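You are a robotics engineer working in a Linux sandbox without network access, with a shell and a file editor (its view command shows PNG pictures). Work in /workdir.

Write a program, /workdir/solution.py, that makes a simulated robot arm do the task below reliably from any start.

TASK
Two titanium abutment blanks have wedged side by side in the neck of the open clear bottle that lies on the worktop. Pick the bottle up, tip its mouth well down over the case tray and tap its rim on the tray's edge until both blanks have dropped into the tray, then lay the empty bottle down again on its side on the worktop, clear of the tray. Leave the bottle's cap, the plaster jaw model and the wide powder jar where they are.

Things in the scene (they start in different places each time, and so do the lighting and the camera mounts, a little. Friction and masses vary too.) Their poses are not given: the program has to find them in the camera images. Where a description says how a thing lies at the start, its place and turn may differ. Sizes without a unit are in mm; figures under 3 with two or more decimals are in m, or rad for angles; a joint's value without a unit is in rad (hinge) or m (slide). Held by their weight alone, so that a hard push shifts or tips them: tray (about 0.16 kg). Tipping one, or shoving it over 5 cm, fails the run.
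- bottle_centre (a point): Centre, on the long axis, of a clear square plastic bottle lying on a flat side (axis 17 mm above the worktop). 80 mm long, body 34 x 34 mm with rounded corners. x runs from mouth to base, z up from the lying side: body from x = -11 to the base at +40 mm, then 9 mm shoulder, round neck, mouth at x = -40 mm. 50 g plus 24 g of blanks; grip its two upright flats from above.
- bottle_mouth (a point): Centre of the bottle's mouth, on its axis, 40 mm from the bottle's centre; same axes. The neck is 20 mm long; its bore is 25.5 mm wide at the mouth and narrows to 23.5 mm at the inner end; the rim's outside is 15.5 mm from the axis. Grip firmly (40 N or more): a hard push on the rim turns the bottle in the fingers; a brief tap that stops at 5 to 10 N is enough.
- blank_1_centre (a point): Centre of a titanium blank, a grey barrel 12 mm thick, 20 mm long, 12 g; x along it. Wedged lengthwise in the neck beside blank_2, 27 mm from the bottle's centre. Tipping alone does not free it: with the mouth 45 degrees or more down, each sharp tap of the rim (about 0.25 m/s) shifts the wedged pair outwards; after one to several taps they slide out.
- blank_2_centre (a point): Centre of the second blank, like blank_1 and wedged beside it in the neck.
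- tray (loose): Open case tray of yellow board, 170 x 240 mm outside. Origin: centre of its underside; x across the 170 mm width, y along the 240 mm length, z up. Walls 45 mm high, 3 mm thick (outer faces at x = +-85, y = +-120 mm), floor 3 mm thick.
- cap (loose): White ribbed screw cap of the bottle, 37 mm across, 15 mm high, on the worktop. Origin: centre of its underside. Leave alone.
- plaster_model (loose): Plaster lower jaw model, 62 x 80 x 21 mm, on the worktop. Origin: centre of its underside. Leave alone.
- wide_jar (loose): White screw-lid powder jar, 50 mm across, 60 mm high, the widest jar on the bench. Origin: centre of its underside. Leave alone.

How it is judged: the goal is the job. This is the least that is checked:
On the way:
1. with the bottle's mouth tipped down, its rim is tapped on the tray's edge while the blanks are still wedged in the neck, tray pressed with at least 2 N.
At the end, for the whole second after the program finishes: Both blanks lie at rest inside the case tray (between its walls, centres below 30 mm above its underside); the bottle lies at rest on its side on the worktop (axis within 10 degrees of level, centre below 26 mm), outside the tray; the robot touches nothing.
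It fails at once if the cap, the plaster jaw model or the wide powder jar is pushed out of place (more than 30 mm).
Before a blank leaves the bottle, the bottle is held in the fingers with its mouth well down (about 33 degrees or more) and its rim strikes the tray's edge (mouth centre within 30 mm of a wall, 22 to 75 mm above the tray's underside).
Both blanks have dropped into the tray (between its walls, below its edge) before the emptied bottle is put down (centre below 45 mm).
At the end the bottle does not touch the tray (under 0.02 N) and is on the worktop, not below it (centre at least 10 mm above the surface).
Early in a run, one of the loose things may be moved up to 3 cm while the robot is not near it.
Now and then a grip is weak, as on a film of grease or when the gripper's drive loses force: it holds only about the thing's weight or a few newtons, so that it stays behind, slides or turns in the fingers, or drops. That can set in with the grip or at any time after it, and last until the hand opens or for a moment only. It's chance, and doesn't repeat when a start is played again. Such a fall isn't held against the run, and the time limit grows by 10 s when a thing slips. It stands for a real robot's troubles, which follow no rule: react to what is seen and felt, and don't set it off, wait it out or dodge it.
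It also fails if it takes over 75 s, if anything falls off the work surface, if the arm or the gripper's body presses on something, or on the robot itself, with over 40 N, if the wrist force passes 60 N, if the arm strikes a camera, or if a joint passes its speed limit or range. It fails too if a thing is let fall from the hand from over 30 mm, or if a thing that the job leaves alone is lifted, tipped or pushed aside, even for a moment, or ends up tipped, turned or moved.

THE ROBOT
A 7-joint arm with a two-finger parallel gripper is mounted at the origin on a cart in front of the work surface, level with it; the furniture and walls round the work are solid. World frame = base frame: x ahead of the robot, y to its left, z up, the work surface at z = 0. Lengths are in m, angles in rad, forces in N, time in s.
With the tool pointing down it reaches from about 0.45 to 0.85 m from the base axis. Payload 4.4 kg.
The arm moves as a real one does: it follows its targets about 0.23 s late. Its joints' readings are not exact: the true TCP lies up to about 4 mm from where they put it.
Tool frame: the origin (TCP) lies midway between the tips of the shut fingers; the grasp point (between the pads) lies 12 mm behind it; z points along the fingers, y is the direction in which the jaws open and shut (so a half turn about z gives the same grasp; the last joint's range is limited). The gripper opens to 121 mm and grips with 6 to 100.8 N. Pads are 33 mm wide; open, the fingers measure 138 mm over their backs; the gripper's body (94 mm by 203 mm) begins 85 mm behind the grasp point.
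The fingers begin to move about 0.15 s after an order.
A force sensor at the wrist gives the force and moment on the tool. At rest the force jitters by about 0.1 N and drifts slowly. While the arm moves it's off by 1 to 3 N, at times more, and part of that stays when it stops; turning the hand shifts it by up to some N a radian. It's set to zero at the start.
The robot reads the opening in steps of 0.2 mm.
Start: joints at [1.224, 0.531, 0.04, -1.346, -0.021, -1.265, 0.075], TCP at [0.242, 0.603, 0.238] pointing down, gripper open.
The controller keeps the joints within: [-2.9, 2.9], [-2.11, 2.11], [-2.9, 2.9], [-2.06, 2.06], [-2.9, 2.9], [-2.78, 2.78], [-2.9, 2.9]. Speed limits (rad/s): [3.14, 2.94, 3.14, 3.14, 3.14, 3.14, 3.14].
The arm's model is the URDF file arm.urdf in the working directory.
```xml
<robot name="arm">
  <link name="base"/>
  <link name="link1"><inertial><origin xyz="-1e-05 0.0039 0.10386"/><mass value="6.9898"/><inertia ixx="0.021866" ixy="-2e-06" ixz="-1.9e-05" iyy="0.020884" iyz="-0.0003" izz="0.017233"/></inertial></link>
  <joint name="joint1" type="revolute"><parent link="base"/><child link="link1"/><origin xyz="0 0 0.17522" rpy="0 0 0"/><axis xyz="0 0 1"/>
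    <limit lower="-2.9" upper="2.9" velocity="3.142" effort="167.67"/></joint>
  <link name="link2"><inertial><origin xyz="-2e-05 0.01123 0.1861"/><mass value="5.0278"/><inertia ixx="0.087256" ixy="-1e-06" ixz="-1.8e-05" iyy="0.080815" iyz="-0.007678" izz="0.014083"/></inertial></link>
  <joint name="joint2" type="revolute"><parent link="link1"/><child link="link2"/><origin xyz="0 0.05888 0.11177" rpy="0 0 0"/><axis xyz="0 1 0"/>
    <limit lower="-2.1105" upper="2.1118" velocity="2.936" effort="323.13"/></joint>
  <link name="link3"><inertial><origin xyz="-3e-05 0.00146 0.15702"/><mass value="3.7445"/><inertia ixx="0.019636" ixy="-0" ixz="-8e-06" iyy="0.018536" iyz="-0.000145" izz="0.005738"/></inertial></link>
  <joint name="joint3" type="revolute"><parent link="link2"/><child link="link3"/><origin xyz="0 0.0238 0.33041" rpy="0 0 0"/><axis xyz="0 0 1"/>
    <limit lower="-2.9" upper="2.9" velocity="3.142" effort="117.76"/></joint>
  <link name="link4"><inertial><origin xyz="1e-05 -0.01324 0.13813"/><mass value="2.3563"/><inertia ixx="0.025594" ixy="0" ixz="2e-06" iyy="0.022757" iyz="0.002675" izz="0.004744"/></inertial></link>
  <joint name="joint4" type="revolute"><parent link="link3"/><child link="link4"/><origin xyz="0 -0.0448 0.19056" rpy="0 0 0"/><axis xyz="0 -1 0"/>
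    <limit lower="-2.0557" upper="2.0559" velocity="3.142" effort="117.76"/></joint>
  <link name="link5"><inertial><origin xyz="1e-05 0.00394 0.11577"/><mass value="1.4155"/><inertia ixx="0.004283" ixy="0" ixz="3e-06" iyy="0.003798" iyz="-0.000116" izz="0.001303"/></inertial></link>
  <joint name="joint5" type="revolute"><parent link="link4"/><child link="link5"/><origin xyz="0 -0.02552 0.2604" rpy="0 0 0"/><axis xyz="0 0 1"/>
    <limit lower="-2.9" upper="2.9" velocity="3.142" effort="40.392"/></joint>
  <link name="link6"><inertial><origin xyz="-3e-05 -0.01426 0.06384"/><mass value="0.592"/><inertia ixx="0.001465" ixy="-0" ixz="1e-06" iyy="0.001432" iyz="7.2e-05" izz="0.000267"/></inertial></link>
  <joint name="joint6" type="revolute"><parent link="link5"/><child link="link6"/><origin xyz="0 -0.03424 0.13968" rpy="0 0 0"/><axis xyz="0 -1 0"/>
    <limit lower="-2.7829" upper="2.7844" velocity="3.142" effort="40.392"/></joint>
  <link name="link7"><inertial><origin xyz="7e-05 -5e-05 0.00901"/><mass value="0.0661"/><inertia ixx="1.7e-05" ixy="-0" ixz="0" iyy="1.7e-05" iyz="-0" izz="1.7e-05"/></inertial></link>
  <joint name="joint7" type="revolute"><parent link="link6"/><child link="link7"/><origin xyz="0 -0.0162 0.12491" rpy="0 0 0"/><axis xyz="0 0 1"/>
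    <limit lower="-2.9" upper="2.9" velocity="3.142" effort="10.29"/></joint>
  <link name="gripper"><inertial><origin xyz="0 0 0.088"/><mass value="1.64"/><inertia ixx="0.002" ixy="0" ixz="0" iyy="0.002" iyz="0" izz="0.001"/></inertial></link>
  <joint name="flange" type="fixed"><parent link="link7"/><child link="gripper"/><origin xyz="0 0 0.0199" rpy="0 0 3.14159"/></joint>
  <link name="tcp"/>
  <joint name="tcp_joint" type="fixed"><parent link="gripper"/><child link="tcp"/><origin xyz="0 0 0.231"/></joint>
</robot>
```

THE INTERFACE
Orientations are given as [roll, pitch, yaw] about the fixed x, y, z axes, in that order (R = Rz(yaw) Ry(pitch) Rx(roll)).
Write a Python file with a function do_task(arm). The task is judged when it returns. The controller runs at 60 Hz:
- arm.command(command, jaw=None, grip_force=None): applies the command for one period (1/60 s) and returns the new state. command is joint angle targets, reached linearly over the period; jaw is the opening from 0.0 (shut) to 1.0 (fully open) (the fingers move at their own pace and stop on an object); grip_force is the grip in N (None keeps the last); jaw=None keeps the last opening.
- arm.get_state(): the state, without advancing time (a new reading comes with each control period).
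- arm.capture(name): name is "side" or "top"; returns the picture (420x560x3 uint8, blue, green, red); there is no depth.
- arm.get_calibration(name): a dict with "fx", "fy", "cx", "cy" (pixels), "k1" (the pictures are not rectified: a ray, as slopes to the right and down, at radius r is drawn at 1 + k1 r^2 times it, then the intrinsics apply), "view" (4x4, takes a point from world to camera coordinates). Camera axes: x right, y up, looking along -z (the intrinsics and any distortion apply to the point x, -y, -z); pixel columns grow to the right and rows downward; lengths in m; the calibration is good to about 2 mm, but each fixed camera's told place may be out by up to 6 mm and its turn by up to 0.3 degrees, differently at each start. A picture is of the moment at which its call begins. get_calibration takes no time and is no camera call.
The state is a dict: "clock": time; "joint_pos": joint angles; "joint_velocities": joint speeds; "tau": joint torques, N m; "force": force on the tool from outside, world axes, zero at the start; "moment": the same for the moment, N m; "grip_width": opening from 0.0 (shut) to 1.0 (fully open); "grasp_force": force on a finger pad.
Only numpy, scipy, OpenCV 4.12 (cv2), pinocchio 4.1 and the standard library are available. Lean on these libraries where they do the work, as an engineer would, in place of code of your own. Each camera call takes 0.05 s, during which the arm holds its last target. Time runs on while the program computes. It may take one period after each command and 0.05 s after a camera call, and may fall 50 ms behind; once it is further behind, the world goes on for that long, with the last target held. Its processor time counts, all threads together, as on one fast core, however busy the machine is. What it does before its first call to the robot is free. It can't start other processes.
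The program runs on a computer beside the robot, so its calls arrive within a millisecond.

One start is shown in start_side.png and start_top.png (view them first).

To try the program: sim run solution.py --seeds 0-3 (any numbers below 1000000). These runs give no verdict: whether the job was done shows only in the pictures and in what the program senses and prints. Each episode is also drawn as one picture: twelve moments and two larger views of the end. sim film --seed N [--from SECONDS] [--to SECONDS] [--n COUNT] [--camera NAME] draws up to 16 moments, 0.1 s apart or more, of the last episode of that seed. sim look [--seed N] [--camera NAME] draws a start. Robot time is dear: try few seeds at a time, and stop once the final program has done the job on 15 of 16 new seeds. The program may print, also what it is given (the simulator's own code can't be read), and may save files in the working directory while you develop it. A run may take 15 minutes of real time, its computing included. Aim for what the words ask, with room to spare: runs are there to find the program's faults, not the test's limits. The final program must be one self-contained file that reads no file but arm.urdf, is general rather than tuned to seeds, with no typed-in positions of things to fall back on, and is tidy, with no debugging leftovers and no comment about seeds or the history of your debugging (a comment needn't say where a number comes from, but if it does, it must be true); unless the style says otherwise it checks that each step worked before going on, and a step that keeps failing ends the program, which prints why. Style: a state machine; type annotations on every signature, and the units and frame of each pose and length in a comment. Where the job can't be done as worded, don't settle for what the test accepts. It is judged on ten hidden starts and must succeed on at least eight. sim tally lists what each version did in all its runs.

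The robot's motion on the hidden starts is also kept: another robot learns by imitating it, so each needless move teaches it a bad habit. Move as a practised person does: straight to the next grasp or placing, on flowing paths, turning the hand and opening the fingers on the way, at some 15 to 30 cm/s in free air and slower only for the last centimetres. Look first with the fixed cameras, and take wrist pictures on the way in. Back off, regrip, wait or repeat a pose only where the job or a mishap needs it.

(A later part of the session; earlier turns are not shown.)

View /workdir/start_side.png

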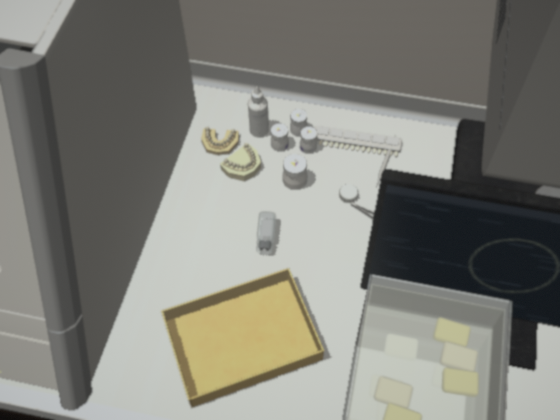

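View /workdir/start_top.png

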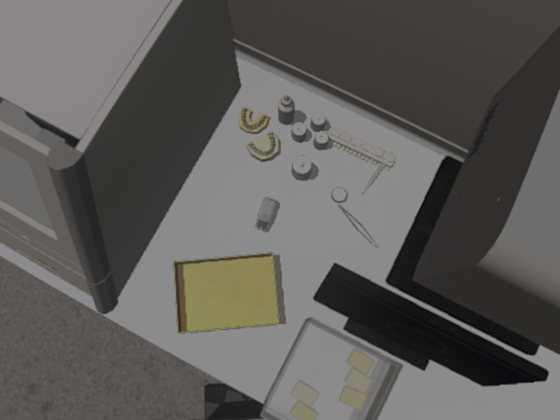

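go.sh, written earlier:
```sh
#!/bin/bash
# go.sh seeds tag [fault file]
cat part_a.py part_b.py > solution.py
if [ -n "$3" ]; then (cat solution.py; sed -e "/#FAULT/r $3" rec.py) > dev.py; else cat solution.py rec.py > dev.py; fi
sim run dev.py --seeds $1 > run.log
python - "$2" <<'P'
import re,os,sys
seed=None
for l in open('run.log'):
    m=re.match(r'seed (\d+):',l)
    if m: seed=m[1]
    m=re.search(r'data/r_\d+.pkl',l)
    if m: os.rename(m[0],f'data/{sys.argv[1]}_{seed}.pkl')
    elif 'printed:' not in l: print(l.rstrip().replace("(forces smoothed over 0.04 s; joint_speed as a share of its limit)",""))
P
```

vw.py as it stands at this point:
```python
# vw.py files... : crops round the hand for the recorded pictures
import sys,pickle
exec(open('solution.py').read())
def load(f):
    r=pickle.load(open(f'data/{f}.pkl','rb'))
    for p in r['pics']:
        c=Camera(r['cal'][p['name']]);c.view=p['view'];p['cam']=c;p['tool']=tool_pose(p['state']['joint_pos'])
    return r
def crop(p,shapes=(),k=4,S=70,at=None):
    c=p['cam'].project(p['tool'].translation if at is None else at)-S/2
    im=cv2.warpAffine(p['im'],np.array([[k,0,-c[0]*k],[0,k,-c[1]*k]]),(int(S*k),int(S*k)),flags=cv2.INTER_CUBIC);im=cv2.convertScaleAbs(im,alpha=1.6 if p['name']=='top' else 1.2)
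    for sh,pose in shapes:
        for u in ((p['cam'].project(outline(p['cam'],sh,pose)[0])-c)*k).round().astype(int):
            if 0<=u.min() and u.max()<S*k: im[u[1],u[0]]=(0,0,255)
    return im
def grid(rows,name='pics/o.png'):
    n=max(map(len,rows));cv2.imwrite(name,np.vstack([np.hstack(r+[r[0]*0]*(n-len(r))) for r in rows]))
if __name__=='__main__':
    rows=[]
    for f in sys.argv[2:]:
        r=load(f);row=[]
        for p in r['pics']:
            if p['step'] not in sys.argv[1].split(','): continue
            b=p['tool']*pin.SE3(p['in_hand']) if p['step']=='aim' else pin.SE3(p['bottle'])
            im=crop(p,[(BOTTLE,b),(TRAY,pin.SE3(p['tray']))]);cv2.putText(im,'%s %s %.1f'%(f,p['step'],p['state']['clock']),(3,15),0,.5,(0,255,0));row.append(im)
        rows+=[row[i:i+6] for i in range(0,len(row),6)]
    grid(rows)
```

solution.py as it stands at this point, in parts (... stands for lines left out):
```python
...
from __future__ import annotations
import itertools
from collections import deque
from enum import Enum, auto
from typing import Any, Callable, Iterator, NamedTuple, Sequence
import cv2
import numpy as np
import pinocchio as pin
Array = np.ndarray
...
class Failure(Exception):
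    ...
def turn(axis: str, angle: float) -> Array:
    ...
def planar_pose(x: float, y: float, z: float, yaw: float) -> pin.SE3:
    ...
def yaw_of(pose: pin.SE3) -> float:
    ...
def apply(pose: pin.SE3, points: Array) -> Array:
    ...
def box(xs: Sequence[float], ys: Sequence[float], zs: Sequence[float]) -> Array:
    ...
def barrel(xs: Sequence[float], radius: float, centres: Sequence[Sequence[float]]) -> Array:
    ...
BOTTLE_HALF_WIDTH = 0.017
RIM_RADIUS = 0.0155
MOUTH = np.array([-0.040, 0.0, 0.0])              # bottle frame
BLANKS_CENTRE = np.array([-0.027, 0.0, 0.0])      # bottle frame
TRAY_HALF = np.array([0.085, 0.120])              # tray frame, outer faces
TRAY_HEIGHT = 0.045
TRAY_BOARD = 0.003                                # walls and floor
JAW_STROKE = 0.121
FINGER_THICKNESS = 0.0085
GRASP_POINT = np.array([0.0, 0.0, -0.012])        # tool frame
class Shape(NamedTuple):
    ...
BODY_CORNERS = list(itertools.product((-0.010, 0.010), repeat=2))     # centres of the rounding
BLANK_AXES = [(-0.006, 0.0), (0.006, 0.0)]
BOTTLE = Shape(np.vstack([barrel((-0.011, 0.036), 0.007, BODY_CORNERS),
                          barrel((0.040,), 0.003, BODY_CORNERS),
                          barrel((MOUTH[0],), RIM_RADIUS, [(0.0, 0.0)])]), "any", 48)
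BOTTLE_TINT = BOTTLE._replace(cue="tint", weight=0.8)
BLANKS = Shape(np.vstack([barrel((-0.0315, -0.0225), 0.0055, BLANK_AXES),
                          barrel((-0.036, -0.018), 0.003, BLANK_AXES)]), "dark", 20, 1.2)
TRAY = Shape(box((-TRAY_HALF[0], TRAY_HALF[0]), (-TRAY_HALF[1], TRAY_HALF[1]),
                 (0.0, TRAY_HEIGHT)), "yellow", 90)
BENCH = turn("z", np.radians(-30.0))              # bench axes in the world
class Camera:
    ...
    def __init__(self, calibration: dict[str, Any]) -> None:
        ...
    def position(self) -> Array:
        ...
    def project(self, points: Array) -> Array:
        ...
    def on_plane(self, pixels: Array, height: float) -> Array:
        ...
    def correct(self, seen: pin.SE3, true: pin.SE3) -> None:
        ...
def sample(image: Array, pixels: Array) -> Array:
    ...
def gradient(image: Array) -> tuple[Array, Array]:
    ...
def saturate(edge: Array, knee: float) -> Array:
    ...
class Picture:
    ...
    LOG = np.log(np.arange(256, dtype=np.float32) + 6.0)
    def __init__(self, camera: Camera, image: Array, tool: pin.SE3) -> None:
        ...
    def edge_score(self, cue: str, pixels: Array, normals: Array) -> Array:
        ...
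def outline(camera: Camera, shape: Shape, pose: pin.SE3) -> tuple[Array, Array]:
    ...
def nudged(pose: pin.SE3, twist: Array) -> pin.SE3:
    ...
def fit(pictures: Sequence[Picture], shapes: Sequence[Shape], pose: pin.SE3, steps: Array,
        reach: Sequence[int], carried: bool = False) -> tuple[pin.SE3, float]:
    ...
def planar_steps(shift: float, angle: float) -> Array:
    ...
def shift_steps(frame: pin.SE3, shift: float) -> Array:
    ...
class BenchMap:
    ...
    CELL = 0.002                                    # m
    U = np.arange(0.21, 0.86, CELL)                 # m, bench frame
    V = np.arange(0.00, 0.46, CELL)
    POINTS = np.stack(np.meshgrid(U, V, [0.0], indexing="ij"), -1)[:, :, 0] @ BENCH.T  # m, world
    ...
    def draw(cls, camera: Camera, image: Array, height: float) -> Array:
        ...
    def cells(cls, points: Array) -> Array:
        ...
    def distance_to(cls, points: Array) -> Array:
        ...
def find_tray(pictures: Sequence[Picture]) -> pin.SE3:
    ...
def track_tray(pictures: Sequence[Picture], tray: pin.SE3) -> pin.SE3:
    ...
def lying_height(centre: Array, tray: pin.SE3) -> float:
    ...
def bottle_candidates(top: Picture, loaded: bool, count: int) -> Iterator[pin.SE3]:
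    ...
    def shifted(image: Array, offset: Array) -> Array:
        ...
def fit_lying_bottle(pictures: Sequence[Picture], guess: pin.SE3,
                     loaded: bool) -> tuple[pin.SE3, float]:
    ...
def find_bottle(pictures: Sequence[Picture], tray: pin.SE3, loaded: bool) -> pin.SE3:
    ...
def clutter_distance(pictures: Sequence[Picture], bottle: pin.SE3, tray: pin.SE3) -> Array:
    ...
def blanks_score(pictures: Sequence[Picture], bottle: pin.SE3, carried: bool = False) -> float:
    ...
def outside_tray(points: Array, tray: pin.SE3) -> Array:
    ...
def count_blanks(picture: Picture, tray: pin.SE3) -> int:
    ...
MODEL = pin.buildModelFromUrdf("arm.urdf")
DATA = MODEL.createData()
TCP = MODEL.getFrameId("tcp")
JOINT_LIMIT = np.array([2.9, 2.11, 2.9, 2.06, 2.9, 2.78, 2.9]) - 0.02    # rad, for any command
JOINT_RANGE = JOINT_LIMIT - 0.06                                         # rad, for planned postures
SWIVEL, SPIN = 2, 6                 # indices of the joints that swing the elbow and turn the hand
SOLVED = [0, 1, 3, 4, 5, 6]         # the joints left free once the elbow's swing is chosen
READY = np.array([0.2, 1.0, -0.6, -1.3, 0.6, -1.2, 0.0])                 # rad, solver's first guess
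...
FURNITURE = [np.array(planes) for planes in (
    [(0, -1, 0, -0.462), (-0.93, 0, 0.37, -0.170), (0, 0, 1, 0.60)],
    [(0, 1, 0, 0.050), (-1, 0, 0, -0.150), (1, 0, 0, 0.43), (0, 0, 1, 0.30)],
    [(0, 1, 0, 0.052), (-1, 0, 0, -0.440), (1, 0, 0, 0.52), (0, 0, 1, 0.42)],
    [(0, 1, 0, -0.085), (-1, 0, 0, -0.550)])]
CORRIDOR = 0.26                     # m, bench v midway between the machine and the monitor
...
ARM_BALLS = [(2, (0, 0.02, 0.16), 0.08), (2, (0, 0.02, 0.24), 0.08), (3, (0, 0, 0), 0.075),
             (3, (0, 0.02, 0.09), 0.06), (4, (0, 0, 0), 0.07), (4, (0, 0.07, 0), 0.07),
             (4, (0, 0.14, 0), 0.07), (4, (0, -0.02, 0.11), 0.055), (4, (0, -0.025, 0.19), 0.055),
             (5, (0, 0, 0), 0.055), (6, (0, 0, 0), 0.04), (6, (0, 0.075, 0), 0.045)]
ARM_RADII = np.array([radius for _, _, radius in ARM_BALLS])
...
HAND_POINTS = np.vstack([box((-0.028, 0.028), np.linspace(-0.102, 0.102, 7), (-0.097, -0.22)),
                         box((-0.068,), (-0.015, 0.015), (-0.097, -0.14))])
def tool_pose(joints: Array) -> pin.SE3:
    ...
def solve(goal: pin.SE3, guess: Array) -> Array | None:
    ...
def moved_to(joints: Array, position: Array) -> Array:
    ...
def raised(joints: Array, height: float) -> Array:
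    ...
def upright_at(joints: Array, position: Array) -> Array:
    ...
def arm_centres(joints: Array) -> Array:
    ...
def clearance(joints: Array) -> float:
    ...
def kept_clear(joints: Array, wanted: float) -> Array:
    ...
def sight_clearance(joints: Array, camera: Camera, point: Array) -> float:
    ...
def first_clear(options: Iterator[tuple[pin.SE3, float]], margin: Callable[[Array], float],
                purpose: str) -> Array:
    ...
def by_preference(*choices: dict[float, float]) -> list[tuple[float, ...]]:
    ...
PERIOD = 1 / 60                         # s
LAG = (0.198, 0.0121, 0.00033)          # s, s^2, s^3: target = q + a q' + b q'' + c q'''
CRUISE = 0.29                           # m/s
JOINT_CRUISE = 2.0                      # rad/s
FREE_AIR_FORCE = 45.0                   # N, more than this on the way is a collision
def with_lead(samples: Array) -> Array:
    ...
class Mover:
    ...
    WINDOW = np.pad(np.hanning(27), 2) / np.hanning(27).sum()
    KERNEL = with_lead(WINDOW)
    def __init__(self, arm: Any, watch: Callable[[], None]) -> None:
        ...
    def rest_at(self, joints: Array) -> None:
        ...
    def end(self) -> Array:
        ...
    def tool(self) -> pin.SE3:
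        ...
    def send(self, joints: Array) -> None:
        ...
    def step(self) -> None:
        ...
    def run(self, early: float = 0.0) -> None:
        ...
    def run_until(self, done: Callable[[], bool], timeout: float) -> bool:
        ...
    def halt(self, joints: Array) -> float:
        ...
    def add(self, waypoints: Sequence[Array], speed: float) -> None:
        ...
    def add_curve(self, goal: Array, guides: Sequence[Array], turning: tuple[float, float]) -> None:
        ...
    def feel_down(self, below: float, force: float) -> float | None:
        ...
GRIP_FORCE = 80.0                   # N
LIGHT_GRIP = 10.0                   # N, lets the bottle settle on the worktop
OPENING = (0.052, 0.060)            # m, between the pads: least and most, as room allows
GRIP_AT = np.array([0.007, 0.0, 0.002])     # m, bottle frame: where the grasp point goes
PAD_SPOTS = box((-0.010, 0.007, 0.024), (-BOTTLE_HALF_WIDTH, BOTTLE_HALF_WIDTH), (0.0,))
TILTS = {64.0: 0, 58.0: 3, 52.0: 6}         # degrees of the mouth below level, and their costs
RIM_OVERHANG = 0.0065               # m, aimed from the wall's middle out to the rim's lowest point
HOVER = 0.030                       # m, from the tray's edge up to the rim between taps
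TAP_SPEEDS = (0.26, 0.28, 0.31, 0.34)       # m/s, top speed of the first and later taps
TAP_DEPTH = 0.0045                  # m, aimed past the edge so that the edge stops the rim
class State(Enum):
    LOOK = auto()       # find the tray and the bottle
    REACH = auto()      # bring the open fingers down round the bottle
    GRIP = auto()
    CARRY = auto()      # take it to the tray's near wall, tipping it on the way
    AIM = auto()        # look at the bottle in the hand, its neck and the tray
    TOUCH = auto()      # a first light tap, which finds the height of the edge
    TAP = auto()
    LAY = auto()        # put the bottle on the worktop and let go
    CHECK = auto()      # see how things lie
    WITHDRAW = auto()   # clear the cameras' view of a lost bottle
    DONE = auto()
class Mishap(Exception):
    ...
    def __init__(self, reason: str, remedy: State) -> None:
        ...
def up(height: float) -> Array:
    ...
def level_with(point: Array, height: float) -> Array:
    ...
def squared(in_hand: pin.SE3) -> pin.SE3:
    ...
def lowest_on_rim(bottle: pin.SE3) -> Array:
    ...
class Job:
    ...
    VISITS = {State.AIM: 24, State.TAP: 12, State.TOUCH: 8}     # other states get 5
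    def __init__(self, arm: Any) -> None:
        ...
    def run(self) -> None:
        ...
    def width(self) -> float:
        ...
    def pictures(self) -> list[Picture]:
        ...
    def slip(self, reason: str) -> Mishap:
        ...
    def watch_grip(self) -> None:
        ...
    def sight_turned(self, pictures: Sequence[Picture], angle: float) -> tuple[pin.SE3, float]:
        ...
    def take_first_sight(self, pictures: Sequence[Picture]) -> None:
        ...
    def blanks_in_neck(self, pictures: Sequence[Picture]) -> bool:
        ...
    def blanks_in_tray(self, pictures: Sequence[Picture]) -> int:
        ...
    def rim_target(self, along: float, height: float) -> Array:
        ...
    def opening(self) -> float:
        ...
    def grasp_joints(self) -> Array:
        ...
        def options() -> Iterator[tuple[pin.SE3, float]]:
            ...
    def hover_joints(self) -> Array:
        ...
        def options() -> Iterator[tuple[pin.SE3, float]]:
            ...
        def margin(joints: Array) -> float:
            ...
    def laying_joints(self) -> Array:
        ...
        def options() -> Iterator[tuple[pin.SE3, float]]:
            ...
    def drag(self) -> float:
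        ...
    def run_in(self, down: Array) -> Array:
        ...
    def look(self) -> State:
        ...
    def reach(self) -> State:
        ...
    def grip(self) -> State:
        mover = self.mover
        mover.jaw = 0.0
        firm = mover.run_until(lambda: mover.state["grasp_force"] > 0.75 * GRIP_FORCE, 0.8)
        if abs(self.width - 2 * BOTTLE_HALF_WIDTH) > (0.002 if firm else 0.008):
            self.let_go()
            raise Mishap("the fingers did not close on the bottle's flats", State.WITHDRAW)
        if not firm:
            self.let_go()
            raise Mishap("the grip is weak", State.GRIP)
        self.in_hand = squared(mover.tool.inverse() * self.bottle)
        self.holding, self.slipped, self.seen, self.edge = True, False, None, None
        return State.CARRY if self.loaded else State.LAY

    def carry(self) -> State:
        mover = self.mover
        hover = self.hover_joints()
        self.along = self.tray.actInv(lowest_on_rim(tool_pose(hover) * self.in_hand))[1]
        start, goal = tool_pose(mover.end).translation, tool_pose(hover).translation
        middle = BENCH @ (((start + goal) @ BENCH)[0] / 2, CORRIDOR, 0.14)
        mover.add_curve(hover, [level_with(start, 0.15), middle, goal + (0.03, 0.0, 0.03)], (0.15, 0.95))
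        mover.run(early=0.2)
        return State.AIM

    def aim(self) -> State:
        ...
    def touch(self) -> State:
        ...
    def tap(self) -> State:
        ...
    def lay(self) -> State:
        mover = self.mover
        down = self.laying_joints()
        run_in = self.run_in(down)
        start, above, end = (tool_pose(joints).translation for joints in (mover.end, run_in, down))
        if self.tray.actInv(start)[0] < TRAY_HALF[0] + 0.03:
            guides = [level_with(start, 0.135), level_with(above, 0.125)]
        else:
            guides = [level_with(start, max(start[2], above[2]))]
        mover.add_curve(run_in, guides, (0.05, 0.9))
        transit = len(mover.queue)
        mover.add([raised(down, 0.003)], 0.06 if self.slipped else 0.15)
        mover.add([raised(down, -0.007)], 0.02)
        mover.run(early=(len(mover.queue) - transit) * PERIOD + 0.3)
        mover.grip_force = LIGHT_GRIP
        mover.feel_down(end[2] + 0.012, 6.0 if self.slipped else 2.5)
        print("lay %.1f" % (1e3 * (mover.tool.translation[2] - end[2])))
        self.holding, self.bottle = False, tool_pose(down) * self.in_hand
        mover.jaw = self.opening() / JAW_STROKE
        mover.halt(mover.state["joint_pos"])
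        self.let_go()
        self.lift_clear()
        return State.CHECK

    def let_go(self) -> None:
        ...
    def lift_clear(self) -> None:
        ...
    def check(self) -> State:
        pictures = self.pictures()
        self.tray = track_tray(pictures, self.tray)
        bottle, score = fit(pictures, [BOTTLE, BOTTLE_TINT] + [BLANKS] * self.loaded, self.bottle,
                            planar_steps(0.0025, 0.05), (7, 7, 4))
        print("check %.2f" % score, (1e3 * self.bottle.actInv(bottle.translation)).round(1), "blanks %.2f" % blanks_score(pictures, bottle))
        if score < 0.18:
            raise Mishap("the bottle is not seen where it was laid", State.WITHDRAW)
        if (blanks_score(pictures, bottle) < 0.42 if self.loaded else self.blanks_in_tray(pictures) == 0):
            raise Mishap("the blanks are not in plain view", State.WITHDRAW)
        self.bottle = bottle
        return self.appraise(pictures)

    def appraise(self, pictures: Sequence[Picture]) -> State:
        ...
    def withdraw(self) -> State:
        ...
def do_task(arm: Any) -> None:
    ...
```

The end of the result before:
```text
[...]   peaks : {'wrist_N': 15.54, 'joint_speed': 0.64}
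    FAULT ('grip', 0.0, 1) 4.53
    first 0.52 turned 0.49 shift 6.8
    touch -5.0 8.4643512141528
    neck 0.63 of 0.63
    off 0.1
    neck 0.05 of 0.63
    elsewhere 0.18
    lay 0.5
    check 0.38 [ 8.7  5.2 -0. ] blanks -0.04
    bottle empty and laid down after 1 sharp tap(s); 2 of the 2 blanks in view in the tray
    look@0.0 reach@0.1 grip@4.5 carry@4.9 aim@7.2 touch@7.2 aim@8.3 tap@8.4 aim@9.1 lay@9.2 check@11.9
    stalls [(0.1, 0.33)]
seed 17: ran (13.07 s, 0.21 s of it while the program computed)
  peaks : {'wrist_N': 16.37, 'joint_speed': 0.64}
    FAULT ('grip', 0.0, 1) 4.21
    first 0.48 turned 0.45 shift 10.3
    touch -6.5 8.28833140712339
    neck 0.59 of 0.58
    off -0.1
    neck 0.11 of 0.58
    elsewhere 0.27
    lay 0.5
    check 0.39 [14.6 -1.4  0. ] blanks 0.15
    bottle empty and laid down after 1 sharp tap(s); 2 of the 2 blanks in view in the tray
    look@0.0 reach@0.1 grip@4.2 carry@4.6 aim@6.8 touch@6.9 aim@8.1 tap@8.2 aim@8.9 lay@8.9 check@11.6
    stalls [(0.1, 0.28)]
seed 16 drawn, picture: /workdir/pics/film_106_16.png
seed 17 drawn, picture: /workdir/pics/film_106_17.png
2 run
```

```bash
cd /workdir && python - <<'E'
import pickle
for f in 'g_16 g_17'.split():
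    r=pickle.load(open(f'data/{f}.pkl','rb'));print(f,[(round(s['clock'],1),round(s['grip_width']*121,1),round(s['grasp_force'],1)) for _,s in r['log'][240::25]])
E
sed -i "s/\[(BOTTLE,b),(TRAY,pin.SE3(p\['tray'\]))\]/[(BOTTLE,b)]/" vw.py; python vw.py aim,check g_16 g_17
```

View /workdir/pics/o.png

```text
g_16 [(4.5, 58.0, 0.0), (4.9, 34.6, 5.9), (5.3, 34.6, 5.9), (5.7, 34.6, 5.9), (6.1, 34.6, 5.9), (6.6, 34.6, 5.9), (7.0, 34.6, 5.9), (7.5, 34.6, 5.9), (7.9, 34.6, 5.9), (8.4, 34.0, 6.0), (8.8, 34.0, 6.0), (9.4, 34.0, 6.0), (9.8, 34.0, 6.0), (10.2, 34.0, 6.0), (10.6, 34.0, 6.0), (11.0, 34.0, 10.0), (11.4, 60.0, 0.0), (11.9, 60.0, 0.0)]
g_17 [(4.4, 54.4, 0.0), (4.8, 34.0, 6.0), (5.3, 34.0, 6.0), (5.7, 34.0, 6.0), (6.1, 34.0, 6.0), (6.5, 34.0, 6.0), (7.0, 34.0, 6.0), (7.4, 34.0, 6.0), (7.9, 34.0, 6.0), (8.4, 34.0, 6.0), (8.8, 34.0, 6.0), (9.3, 34.0, 6.0), (9.7, 34.0, 6.0), (10.1, 34.0, 6.0), (10.6, 34.0, 6.0), (11.0, 57.0, 0.0), (11.4, 60.0, 0.0)]
```

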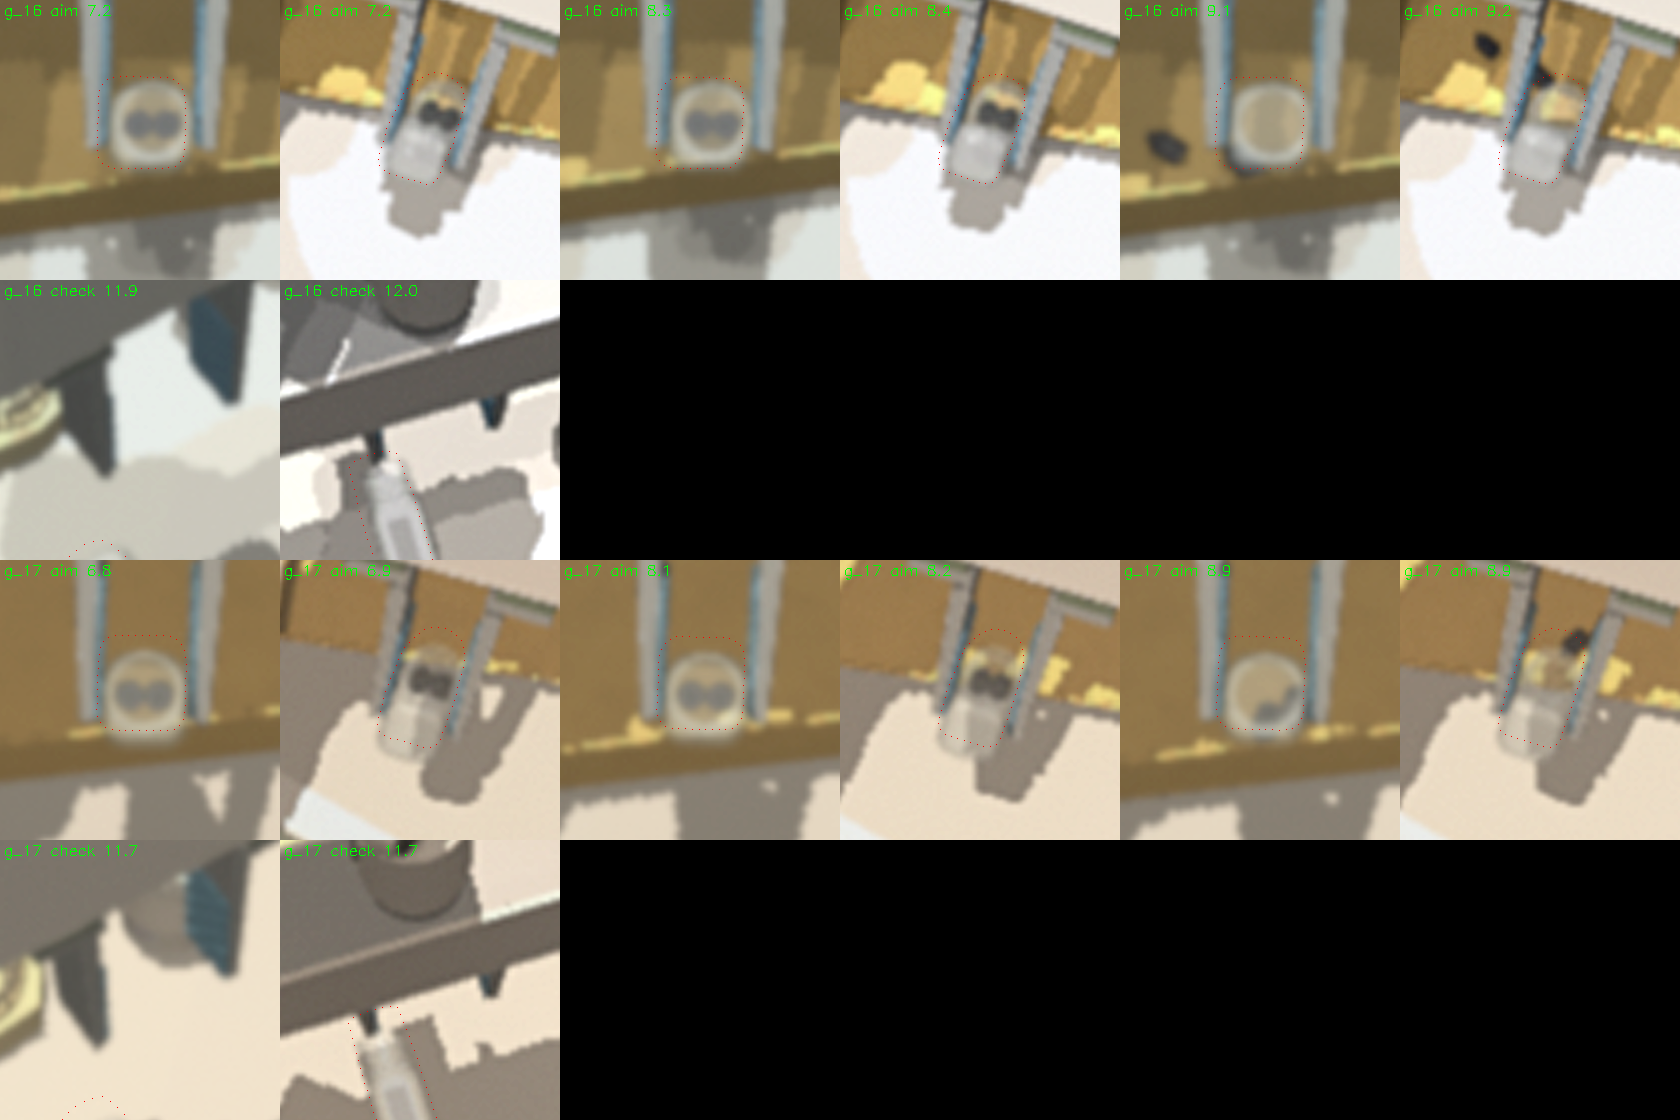

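```bash
cd /workdir && python - <<'P'
s=open('part_b.py').read()
a=s.index("        firm = mover.run_until(");b=s.index("        self.in_hand = squared")
s=s[:a]+'''        if not mover.run_until(lambda: mover.state["grasp_force"] > 0.75 * GRIP_FORCE
                               and abs(self.width - 2 * BOTTLE_HALF_WIDTH) < 0.002, 0.8):
            on_flats = abs(self.width - 2 * BOTTLE_HALF_WIDTH) < 0.002
            self.let_go()
            if on_flats:
                raise Mishap("the grip is weak", State.GRIP)
            raise Mishap("the fingers did not close on the bottle's flats", State.WITHDRAW)
'''+s[b:]
open('part_b.py','w').write(s)
P
cat > f_slide.txt <<'E'
    F=dict(t0=None,done=False,j=33.9,tl=None,tr=[])
    def fault(j,g):
        st=arm.get_state();t=st['clock']
        if F['t0'] is None and r.ev and r.ev[-1][1]==WHEN[0] and t>=r.ev[-1][0]+WHEN[1]: F['t0']=t;print('FAULT',WHEN,round(t,2))
        if F['t0'] is not None and not F['done']:
            if t>F['t0']+WHEN[2]: F['done']=True
            else: return WHEN[3]/121,6.
        return j,g
    r.fault=fault
    oc=r.command
    def command(q,jaw=None,grip_force=None):
        st=dict(oc(q,jaw=jaw,grip_force=grip_force))
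        if F['t0'] is not None and st['clock']<F['t0']+WHEN[2]+.4: st['grasp_force']=grip_force
        return st
    r.command=command
E
mk(){ (echo "    WHEN=($1)"; cat f_slide.txt) > fault.txt; }
mk "'carry',0.0,0.7,33.95"; ./go.sh 17 h fault.txt
python - <<'E'
import pickle
for f in 'h_17'.split():
    r=pickle.load(open(f'data/{f}.pkl','rb'));k=[e[2] for e in r['ev'] if e[1]=='carry'][0];print(f,[(round(s['clock'],2),round(s['grip_width']*121,1),round(s['grasp_force'],1)) for _,s in r['log'][k:k+70:3]])
E
```

```text
seed 17: ran (13.77 s, 0.13 s of it while the program computed)
  peaks : {'wrist_N': 17.62, 'joint_speed': 0.64}
    FAULT ('carry', 0.0, 0.7, 33.95) 4.5
    first 0.49 turned 0.45 shift 10.3
    touch -6.5 8.04619220813149
    neck 0.59 of 0.58
    off 0.1
    neck 0.58 of 0.58
    off 0.4
    neck 0.12 of 0.58
    elsewhere 0.17
    lay 0.3
    check 0.37 [13.6 -1.5  0. ] blanks 0.14
    bottle empty and laid down after 2 sharp tap(s); 2 of the 2 blanks in view in the tray
    look@0.0 reach@0.1 grip@4.1 carry@4.5 aim@6.8 touch@6.8 aim@8.0 tap@8.1 aim@8.8 tap@8.9 aim@9.5 lay@9.6 check@12.3
    stalls [(0.1, 0.2)]
seed 17 drawn, picture: /workdir/pics/film_107_17.png
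1 run
h_17 [(4.52, 34.0, 6.0), (4.57, 34.0, 6.0), (4.62, 34.0, 6.0), (4.67, 34.0, 6.0), (4.72, 34.0, 6.0), (4.77, 34.0, 6.0), (4.82, 34.0, 6.0), (4.87, 34.0, 5.2), (4.92, 34.0, 4.6), (4.97, 34.0, 4.5), (5.02, 34.0, 4.5), (5.07, 34.0, 4.5), (5.12, 34.0, 4.4), (5.17, 34.0, 4.4), (5.22, 34.0, 4.4), (5.27, 34.0, 4.4), (5.32, 34.0, 4.4), (5.37, 34.0, 4.4), (5.42, 33.6, 79.9), (5.47, 33.6, 79.9), (5.52, 33.6, 79.9), (5.57, 33.6, 79.9), (5.62, 33.6, 79.9), (5.67, 33.6, 79.9)]
```

```bash
cd /workdir && mk(){ (echo "    WHEN=($1)"; cat f_slide.txt) > fault.txt; }
mk "'carry',0.0,0.9,33.994"; ./go.sh 17 h fault.txt
python - <<'E'
import pickle
for f in 'h_17'.split():
    r=pickle.load(open(f'data/{f}.pkl','rb'));k=[e[2] for e in r['ev'] if e[1]=='carry'][0];print(f,[(round(s['clock'],2),round(s['grip_width']*121,1),round(s['grasp_force'],1)) for _,s in r['log'][k:k+80:3]])
E
python vw.py aim,check h_17
```

View /workdir/pics/o.png

```text
seed 17: ran (13.76 s, 0.16 s of it while the program computed)
  peaks : {'wrist_N': 17.52, 'joint_speed': 0.64}
    FAULT ('carry', 0.0, 0.9, 33.994) 4.53
    first 0.48 turned 0.45 shift 10.8
    touch -5.6 7.98787487079664
    neck 0.59 of 0.58
    off -0.0
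    neck 0.58 of 0.58
    off 0.1
    neck 0.23 of 0.58
    elsewhere 0.27
    lay 0.3
    check 0.37 [13.9 -1.6  0. ] blanks 0.14
    bottle empty and laid down after 2 sharp tap(s); 1 of the 2 blanks in view in the tray
    look@0.0 reach@0.1 grip@4.2 carry@4.5 aim@6.8 touch@6.9 aim@8.0 tap@8.1 aim@8.8 tap@8.9 aim@9.5 lay@9.6 check@12.3
    stalls [(0.1, 0.23)]
seed 17 drawn, picture: /workdir/pics/film_108_17.png
1 run
h_17 [(4.54, 34.0, 6.0), (4.59, 34.0, 6.0), (4.64, 34.0, 6.0), (4.69, 34.0, 6.0), (4.74, 34.0, 6.0), (4.79, 34.0, 6.0), (4.84, 34.0, 6.0), (4.89, 34.0, 4.6), (4.94, 34.0, 3.5), (4.99, 34.0, 3.4), (5.04, 34.0, 3.4), (5.09, 34.0, 3.4), (5.14, 34.0, 3.4), (5.19, 34.0, 3.3), (5.24, 34.0, 3.3), (5.29, 34.0, 3.3), (5.34, 34.0, 3.3), (5.39, 34.0, 3.3), (5.44, 34.0, 3.2), (5.49, 34.0, 3.2), (5.54, 34.0, 3.2), (5.59, 34.0, 3.2), (5.64, 33.6, 79.9), (5.69, 33.6, 79.9), (5.74, 33.6, 79.9), (5.79, 33.6, 79.9), (5.84, 33.6, 79.9)]
```

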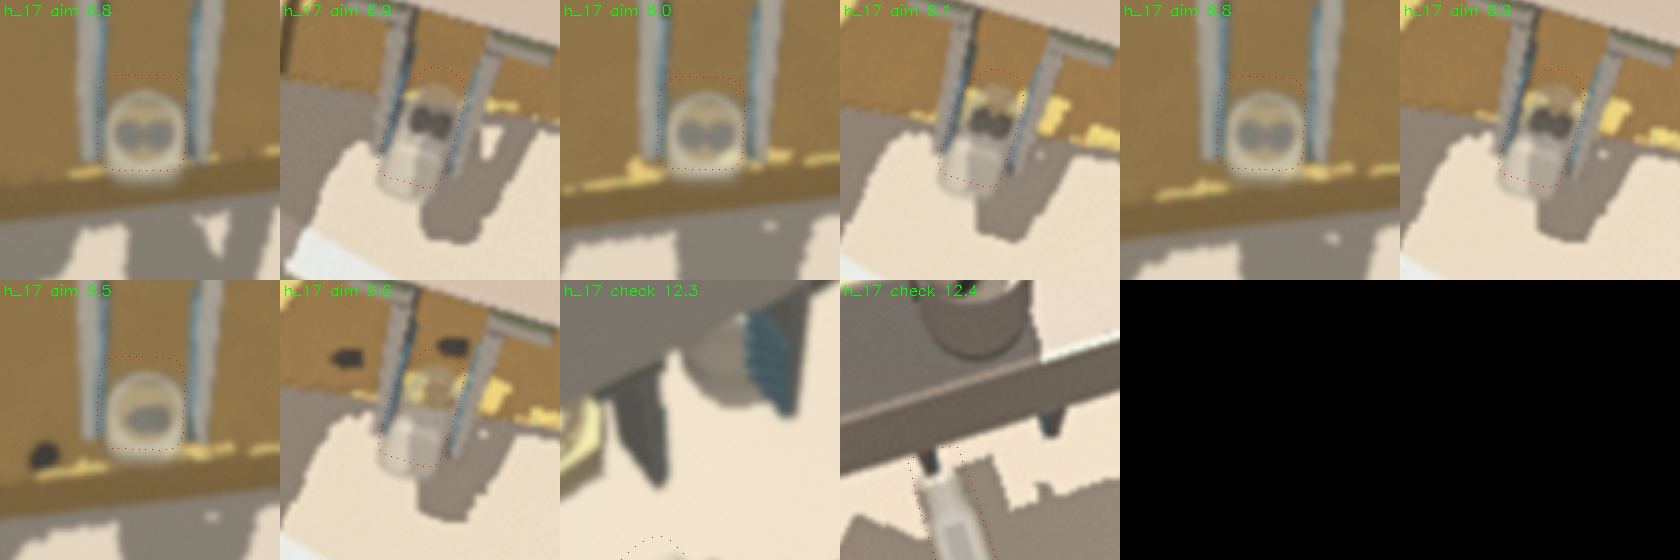

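```bash
cd /workdir && mk(){ (echo "    WHEN=($1)"; cat f_slide.txt) > fault.txt; }
mk "'carry',0.0,0.9,34.10"; ./go.sh 17 h fault.txt
python - <<'E'
import pickle
for f in 'h_17'.split():
    r=pickle.load(open(f'data/{f}.pkl','rb'));k=[e[2] for e in r['ev'] if e[1]=='carry'][0];print(f,[(round(s['clock'],2),round(s['grip_width']*121,1),round(s['grasp_force'],1)) for _,s in r['log'][k:k+80:3]])
E
python vw.py aim,check h_17
```

View /workdir/pics/o.png

```text
seed 17: ran (22.07 s, 0.46 s of it while the program computed)
  peaks : {'wrist_N': 18.08, 'joint_speed': 0.64}
    FAULT ('carry', 0.0, 0.9, 34.1) 4.51
    5.7 s, CARRY: the bottle has left the fingers
    first 0.24 turned 0.26 shift 10.2
    14.1 s, AIM: the bottle has shifted in the fingers
    lay 0.3
    check 0.27 [19.5 -3.6  0. ] blanks 0.21
    17.6 s, CHECK: the blanks are not in plain view
    bottle empty and laid down after 0 sharp tap(s); 2 of the 2 blanks in view in the tray
    look@0.0 reach@0.1 grip@4.1 carry@4.5 withdraw@5.7 look@8.0 reach@8.1 grip@11.4 carry@11.8 aim@14.0 lay@14.1 check@17.6 withdraw@17.6 look@20.4
    stalls [(0.1, 0.17), (8.1, 0.21)]
seed 17 drawn, picture: /workdir/pics/film_109_17.png
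1 run
h_17 [(4.49, 33.6, 80.0), (4.54, 34.0, 6.0), (4.59, 34.0, 6.0), (4.64, 34.0, 6.0), (4.69, 34.0, 6.0), (4.74, 34.0, 6.0), (4.79, 34.0, 6.0), (4.84, 34.0, 6.0), (4.89, 34.2, 2.2), (4.94, 34.2, 0.0), (4.99, 34.2, 0.0), (5.04, 34.2, 0.0), (5.09, 34.2, 0.0), (5.14, 34.2, 0.0), (5.19, 34.2, 0.0), (5.24, 34.2, 0.0), (5.29, 34.2, 0.0), (5.34, 34.2, 0.0), (5.39, 34.2, 0.0), (5.44, 34.2, 0.0), (5.49, 34.2, 0.0), (5.54, 34.2, 0.0), (5.59, 33.4, 0.0), (5.64, 28.6, 0.0), (5.69, 21.4, 0.0), (5.74, 13.6, 0.0), (5.79, 5.8, 0.0)]
```

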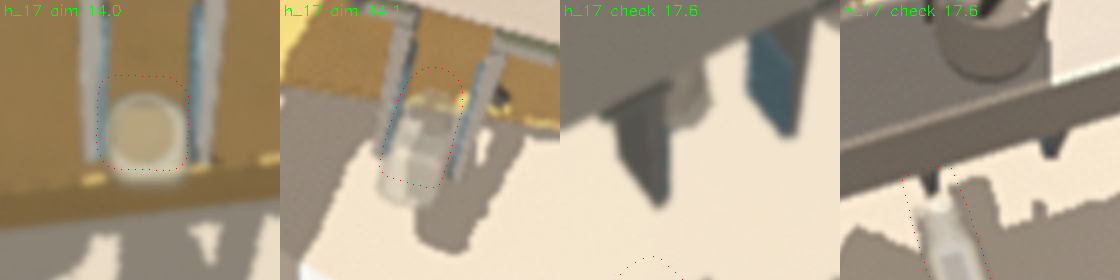

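```bash
cd /workdir && python - <<'P'
s=open('part_b.py').read()
def rep(a,b):
    global s
    assert s.count(a)==1,a
    s=s.replace(a,b)
rep('''        if (blanks_score(pictures, bottle) < 0.42 if self.loaded else self.blanks_in_tray(pictures) == 0):
''','''        if self.blanks_in_tray(pictures) < (2 if self.loaded else 1) and blanks_score(pictures, bottle) < 0.42:
''')
rep("planar_steps(0.0025, 0.05), (7, 7, 4))","planar_steps(0.003, 0.05), (8, 8, 4))")
open('part_b.py','w').write(s)
P
mk(){ (echo "    WHEN=($1)"; cat f_slide.txt) > fault.txt; }
mk "'carry',0.0,0.9,34.065"; ./go.sh 18 h fault.txt
python - <<'E'
import pickle
for f in 'h_18'.split():
    r=pickle.load(open(f'data/{f}.pkl','rb'));k=[e[2] for e in r['ev'] if e[1]=='carry'][0];print(f,[(round(s['clock'],2),round(s['grip_width']*121,1),round(s['grasp_force'],1)) for _,s in r['log'][k:k+80:3]])
E
python vw.py aim,check h_18
```

View /workdir/pics/o.png

```text
seed 18: ran (13.61 s, 0.11 s of it while the program computed)
  peaks : {'wrist_N': 9.33, 'joint_speed': 0.64}
    FAULT ('carry', 0.0, 0.9, 34.065) 4.51
    first 0.50 turned 0.49 shift 7.6
    touch -7.1 8.03973405105625
    neck 0.63 of 0.64
    off -0.1
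    neck 0.64 of 0.64
    off -0.1
    neck 0.36 of 0.64
    elsewhere 0.48
    lay 0.7
    check 0.44 [ 2.3 -5.4  0. ] blanks -0.26
    bottle empty and laid down after 2 sharp tap(s); 2 of the 2 blanks in view in the tray
    look@0.0 reach@0.1 grip@4.1 carry@4.5 aim@6.7 touch@6.8 aim@7.9 tap@8.0 aim@8.7 tap@8.7 aim@9.4 lay@9.5 check@12.2
    stalls [(0.1, 0.17)]
seed 18 drawn, picture: /workdir/pics/film_110_18.png
1 run
h_18 [(4.51, 34.0, 78.9), (4.56, 34.9, 5.9), (4.61, 34.9, 5.9), (4.66, 34.9, 5.9), (4.71, 34.9, 5.9), (4.76, 34.9, 5.9), (4.81, 34.9, 5.9), (4.86, 34.9, 5.9), (4.91, 34.9, 5.9), (4.96, 34.9, 5.9), (5.01, 34.9, 5.9), (5.06, 34.9, 5.9), (5.11, 34.9, 5.9), (5.16, 34.9, 5.8), (5.21, 34.9, 5.8), (5.26, 34.9, 5.8), (5.31, 34.9, 5.8), (5.36, 34.9, 5.8), (5.41, 34.9, 5.8), (5.46, 34.7, 16.7), (5.51, 34.6, 20.7), (5.56, 34.6, 21.2), (5.61, 34.0, 78.9), (5.66, 34.0, 78.9), (5.71, 34.0, 78.9), (5.76, 34.0, 78.9), (5.81, 34.0, 78.9)]
```

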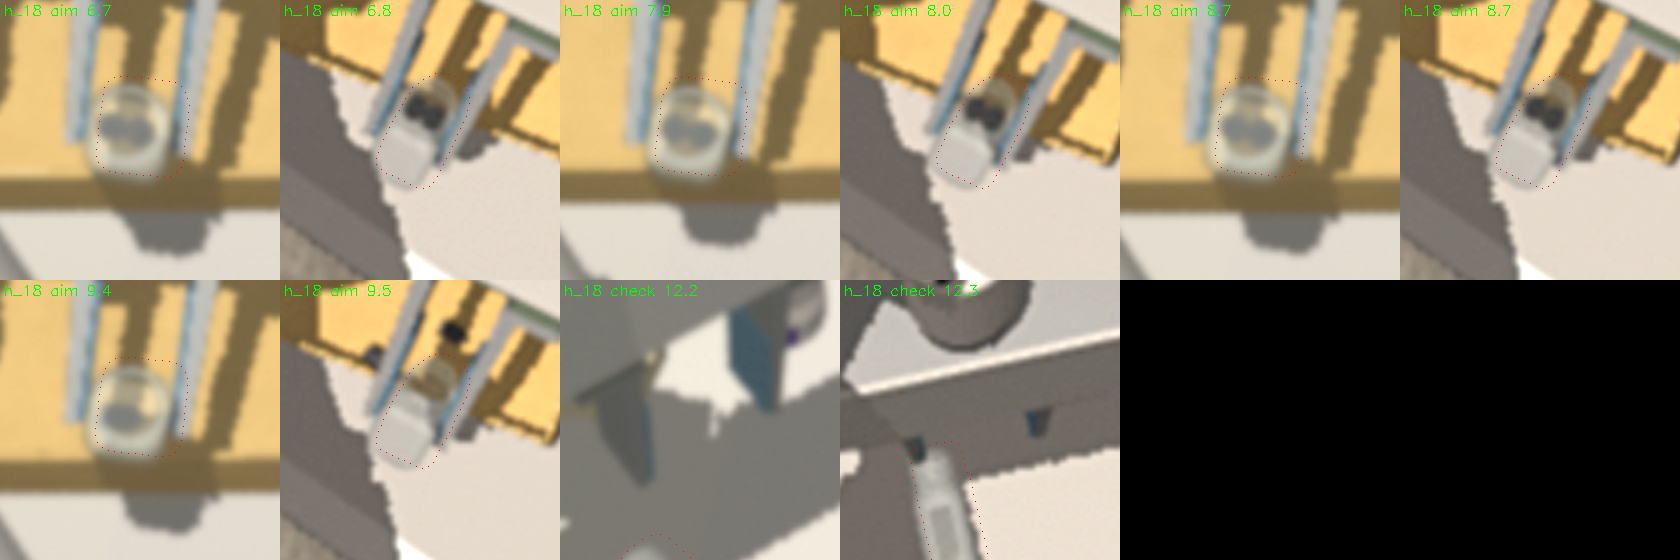

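```bash
cd /workdir && cat > f_turn.txt <<'E'
    ol=Job.look
    def look(self):
        first=self.tray is None;n=ol(self)
        if first:
            p=pin.SE3(np.eye(3),GRIP_AT);self.bottle=self.bottle*p*pin.SE3(turn('y',WHEN),np.zeros(3))*p.inverse()
        return n
    Job.look=look
E
mk(){ (echo "    WHEN=($1)"; cat f_turn.txt) > fault.txt; }
mk 0.45; ./go.sh 19-20 h fault.txt; python vw.py aim,check h_19 h_20
```

View /workdir/pics/o.png

```text
seed 19: ran (6.18 s, 0.43 s of it while the program computed)
  peaks : {'wrist_N': 4.77, 'joint_speed': 0.21}
    stopped: no clear arm posture to tap the bottle
    look@0.0 reach@0.1 grip@4.4 carry@4.8
    stalls [(0.1, 0.39)]
seed 20: ran (20.79 s, 0.49 s of it while the program computed)
  peaks : {'wrist_N': 16.25, 'joint_speed': 0.64}
    first 0.40 turned 0.51 shift 19.1
    7.5 s, AIM: the bottle has shifted in the fingers
    lay -1.6
    check 0.52 [6.7 5.4 0. ] blanks 0.64
    first 0.52 turned 0.46 shift 6.3
    touch -7.4 8.494339524223001
    neck 0.65 of 0.65
    off 0.0
    neck 0.33 of 0.65
    elsewhere 0.43
    lay -0.1
    check 0.44 [-1.4  4.3 -0. ] blanks 0.01
    bottle empty and laid down after 1 sharp tap(s); 2 of the 2 blanks in view in the tray
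    look@0.0 reach@0.1 grip@4.6 carry@4.9 aim@7.5 lay@7.5 check@11.2 reach@11.3 grip@12.6 carry@12.9 aim@14.6 touch@14.7 aim@15.7 tap@15.8 aim@16.5 lay@16.6 check@19.4
    stalls [(0.1, 0.39), (4.9, 0.18)]
seed 19 drawn, picture: /workdir/pics/film_112_19.png
seed 20 drawn, picture: /workdir/pics/film_112_20.png
2 run
```

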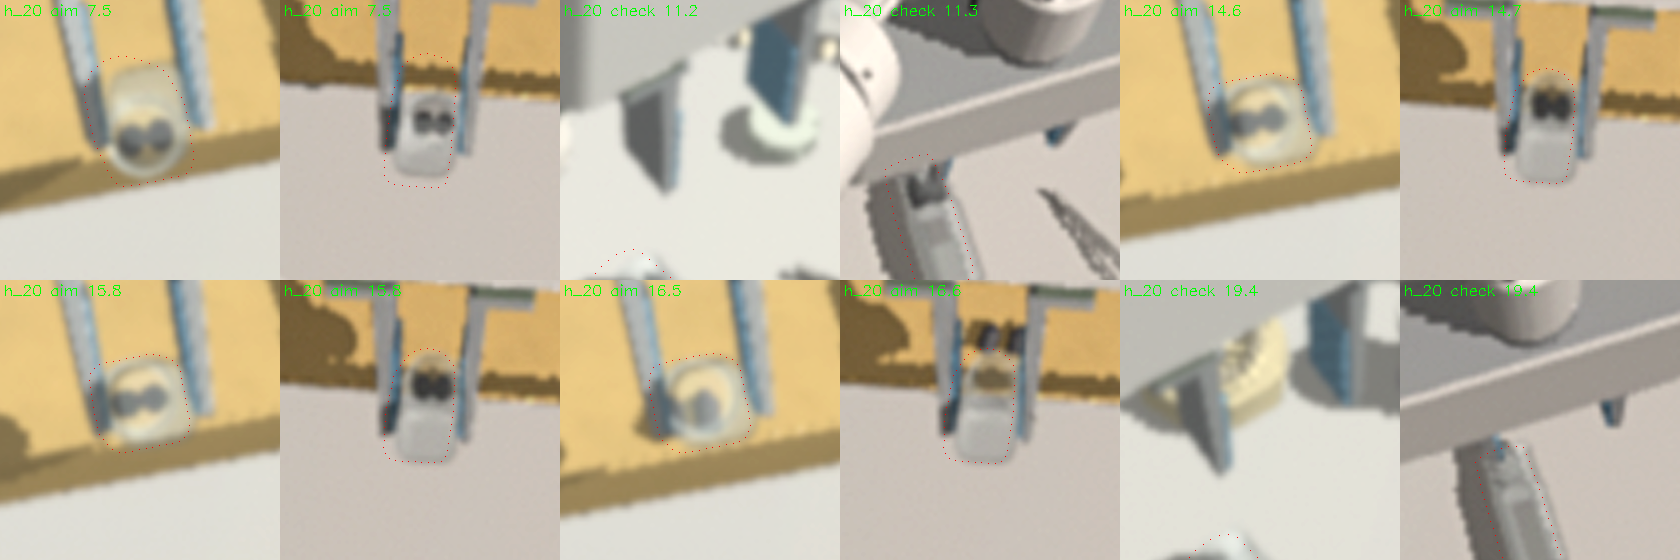

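```bash
cd /workdir && python - <<'P'
s=open('part_b.py').read()
def rep(a,b):
    global s
    assert s.count(a)==1,a
    s=s.replace(a,b)
rep('''        hover = self.hover_joints()
''','''        try:
            hover = self.hover_joints()
        except Failure as failure:                  # in the open, the bottle can be gripped better
            raise Mishap(str(failure), State.LAY) from failure
''')
a=s.index("        if self.tray.actInv(start)[0] < TRAY_HALF[0] + 0.03:");b=s.index("        transit = len")
s=s[:a]+'''        height = min(0.13, 0.04 + np.linalg.norm((above - start)[:2]))
        mover.add_curve(run_in, [level_with(start, max(start[2], height)), level_with(above, height)],
                        (0.05, 0.9))
'''+s[b:]
open('part_b.py','w').write(s)
P
cat part_a.py part_b.py > solution.py
cat > ty.py <<'E'
import sys
src=open('tp.py').read();exec(src[:src.index('o=[]\nfor i')])
R=[]
def low(j,L):
    z=[]
    for q in L[::2]:
        P=np.vstack([apply(tool_pose(q)*j.in_hand,BOTTLE.vertices),apply(tool_pose(q),box((-.008,.008),(-.026,.026),(0,)))]);d=outside_tray(P,j.tray);z.append(P[d<.015,2].min() if (d<.015).any() else 1)
    return min(z)
for i in eval(sys.argv[1]):
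    a=A(i);j=Job(a);a.job=j;m=j.mover
    j.look();j.reach();m.run();c0=min(map(clearance,a.log[::3]));a.log=[];j.grip();j.carry();m.run();L=np.array(a.log);l1=low(j,L);c1=min(map(clearance,L[::3]));a.log=[];j.let_go=lambda:0;j.loaded=False
    lc=j.lift_clear;j.lift_clear=lambda:0;j.lay();L=np.array(a.log);l2=low(j,L);lc();m.run();c2=min(map(clearance,a.log[::3]))
    dist=BenchMap.distance_to(apply(j.bottle,BOTTLE.vertices))==0
    R.append((i,c0,c1,c2,l1,l2,j.clutter[dist].min(),outside_tray(apply(j.bottle,BOTTLE.vertices),j.tray).min()))
R=np.array(R)
for k,n in enumerate('reach carry lay lowcarry lowlay room fromtray'.split(),1):
    o=np.argsort(R[:,k])[:5];print(n,[(int(R[x,0]),round(R[x,k]*1e3)) for x in o])
E
python ty.py 'range(70)' | grep -v '^lay -\?[0-9]'
(echo "    WHEN=0.45"; cat f_turn.txt) > fault.txt; ./go.sh 19 h fault.txt
```

```text
reach [(28, 18), (21, 19), (23, 19), (2, 20), (3, 20)]
carry [(0, 21), (68, 21), (1, 21), (6, 22), (34, 22)]
lay [(42, 22), (44, 25), (32, 30), (64, 30), (60, 30)]
lowcarry [(11, 56), (43, 64), (62, 75), (32, 75), (46, 75)]
lowlay [(62, 75), (32, 75), (46, 75), (1, 75), (9, 75)]
room [(11, 47), (67, 48), (54, 48), (21, 50), (55, 52)]
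fromtray [(28, 33), (11, 37), (38, 37), (20, 37), (26, 38)]
seed 19: ran (16.79 s, 0.38 s of it while the program computed)
  peaks : {'wrist_N': 16.46, 'joint_speed': 0.64}
    4.6 s, CARRY: no clear arm posture to tap the bottle
    lay 11.0
    check 0.51 [ 3.2  3.5 -0. ] blanks 0.61
    first 0.49 turned 0.49 shift 5.4
    touch -4.6 8.456623127145182
    neck 0.58 of 0.59
    off 0.9
    neck 0.02 of 0.59
    elsewhere 0.39
    lay 0.5
    check 0.40 [-2.8 -4.2  0. ] blanks -0.19
    bottle empty and laid down after 1 sharp tap(s); 2 of the 2 blanks in view in the tray
    look@0.0 reach@0.1 grip@4.2 carry@4.6 lay@4.6 check@6.8 reach@6.9 grip@8.2 carry@8.6 aim@10.7 touch@10.8 aim@11.8 tap@11.9 aim@12.6 lay@12.6 check@15.4
    stalls [(0.1, 0.23), (4.6, 0.23)]
seed 19 drawn, picture: /workdir/pics/film_113_19.png
1 run
```

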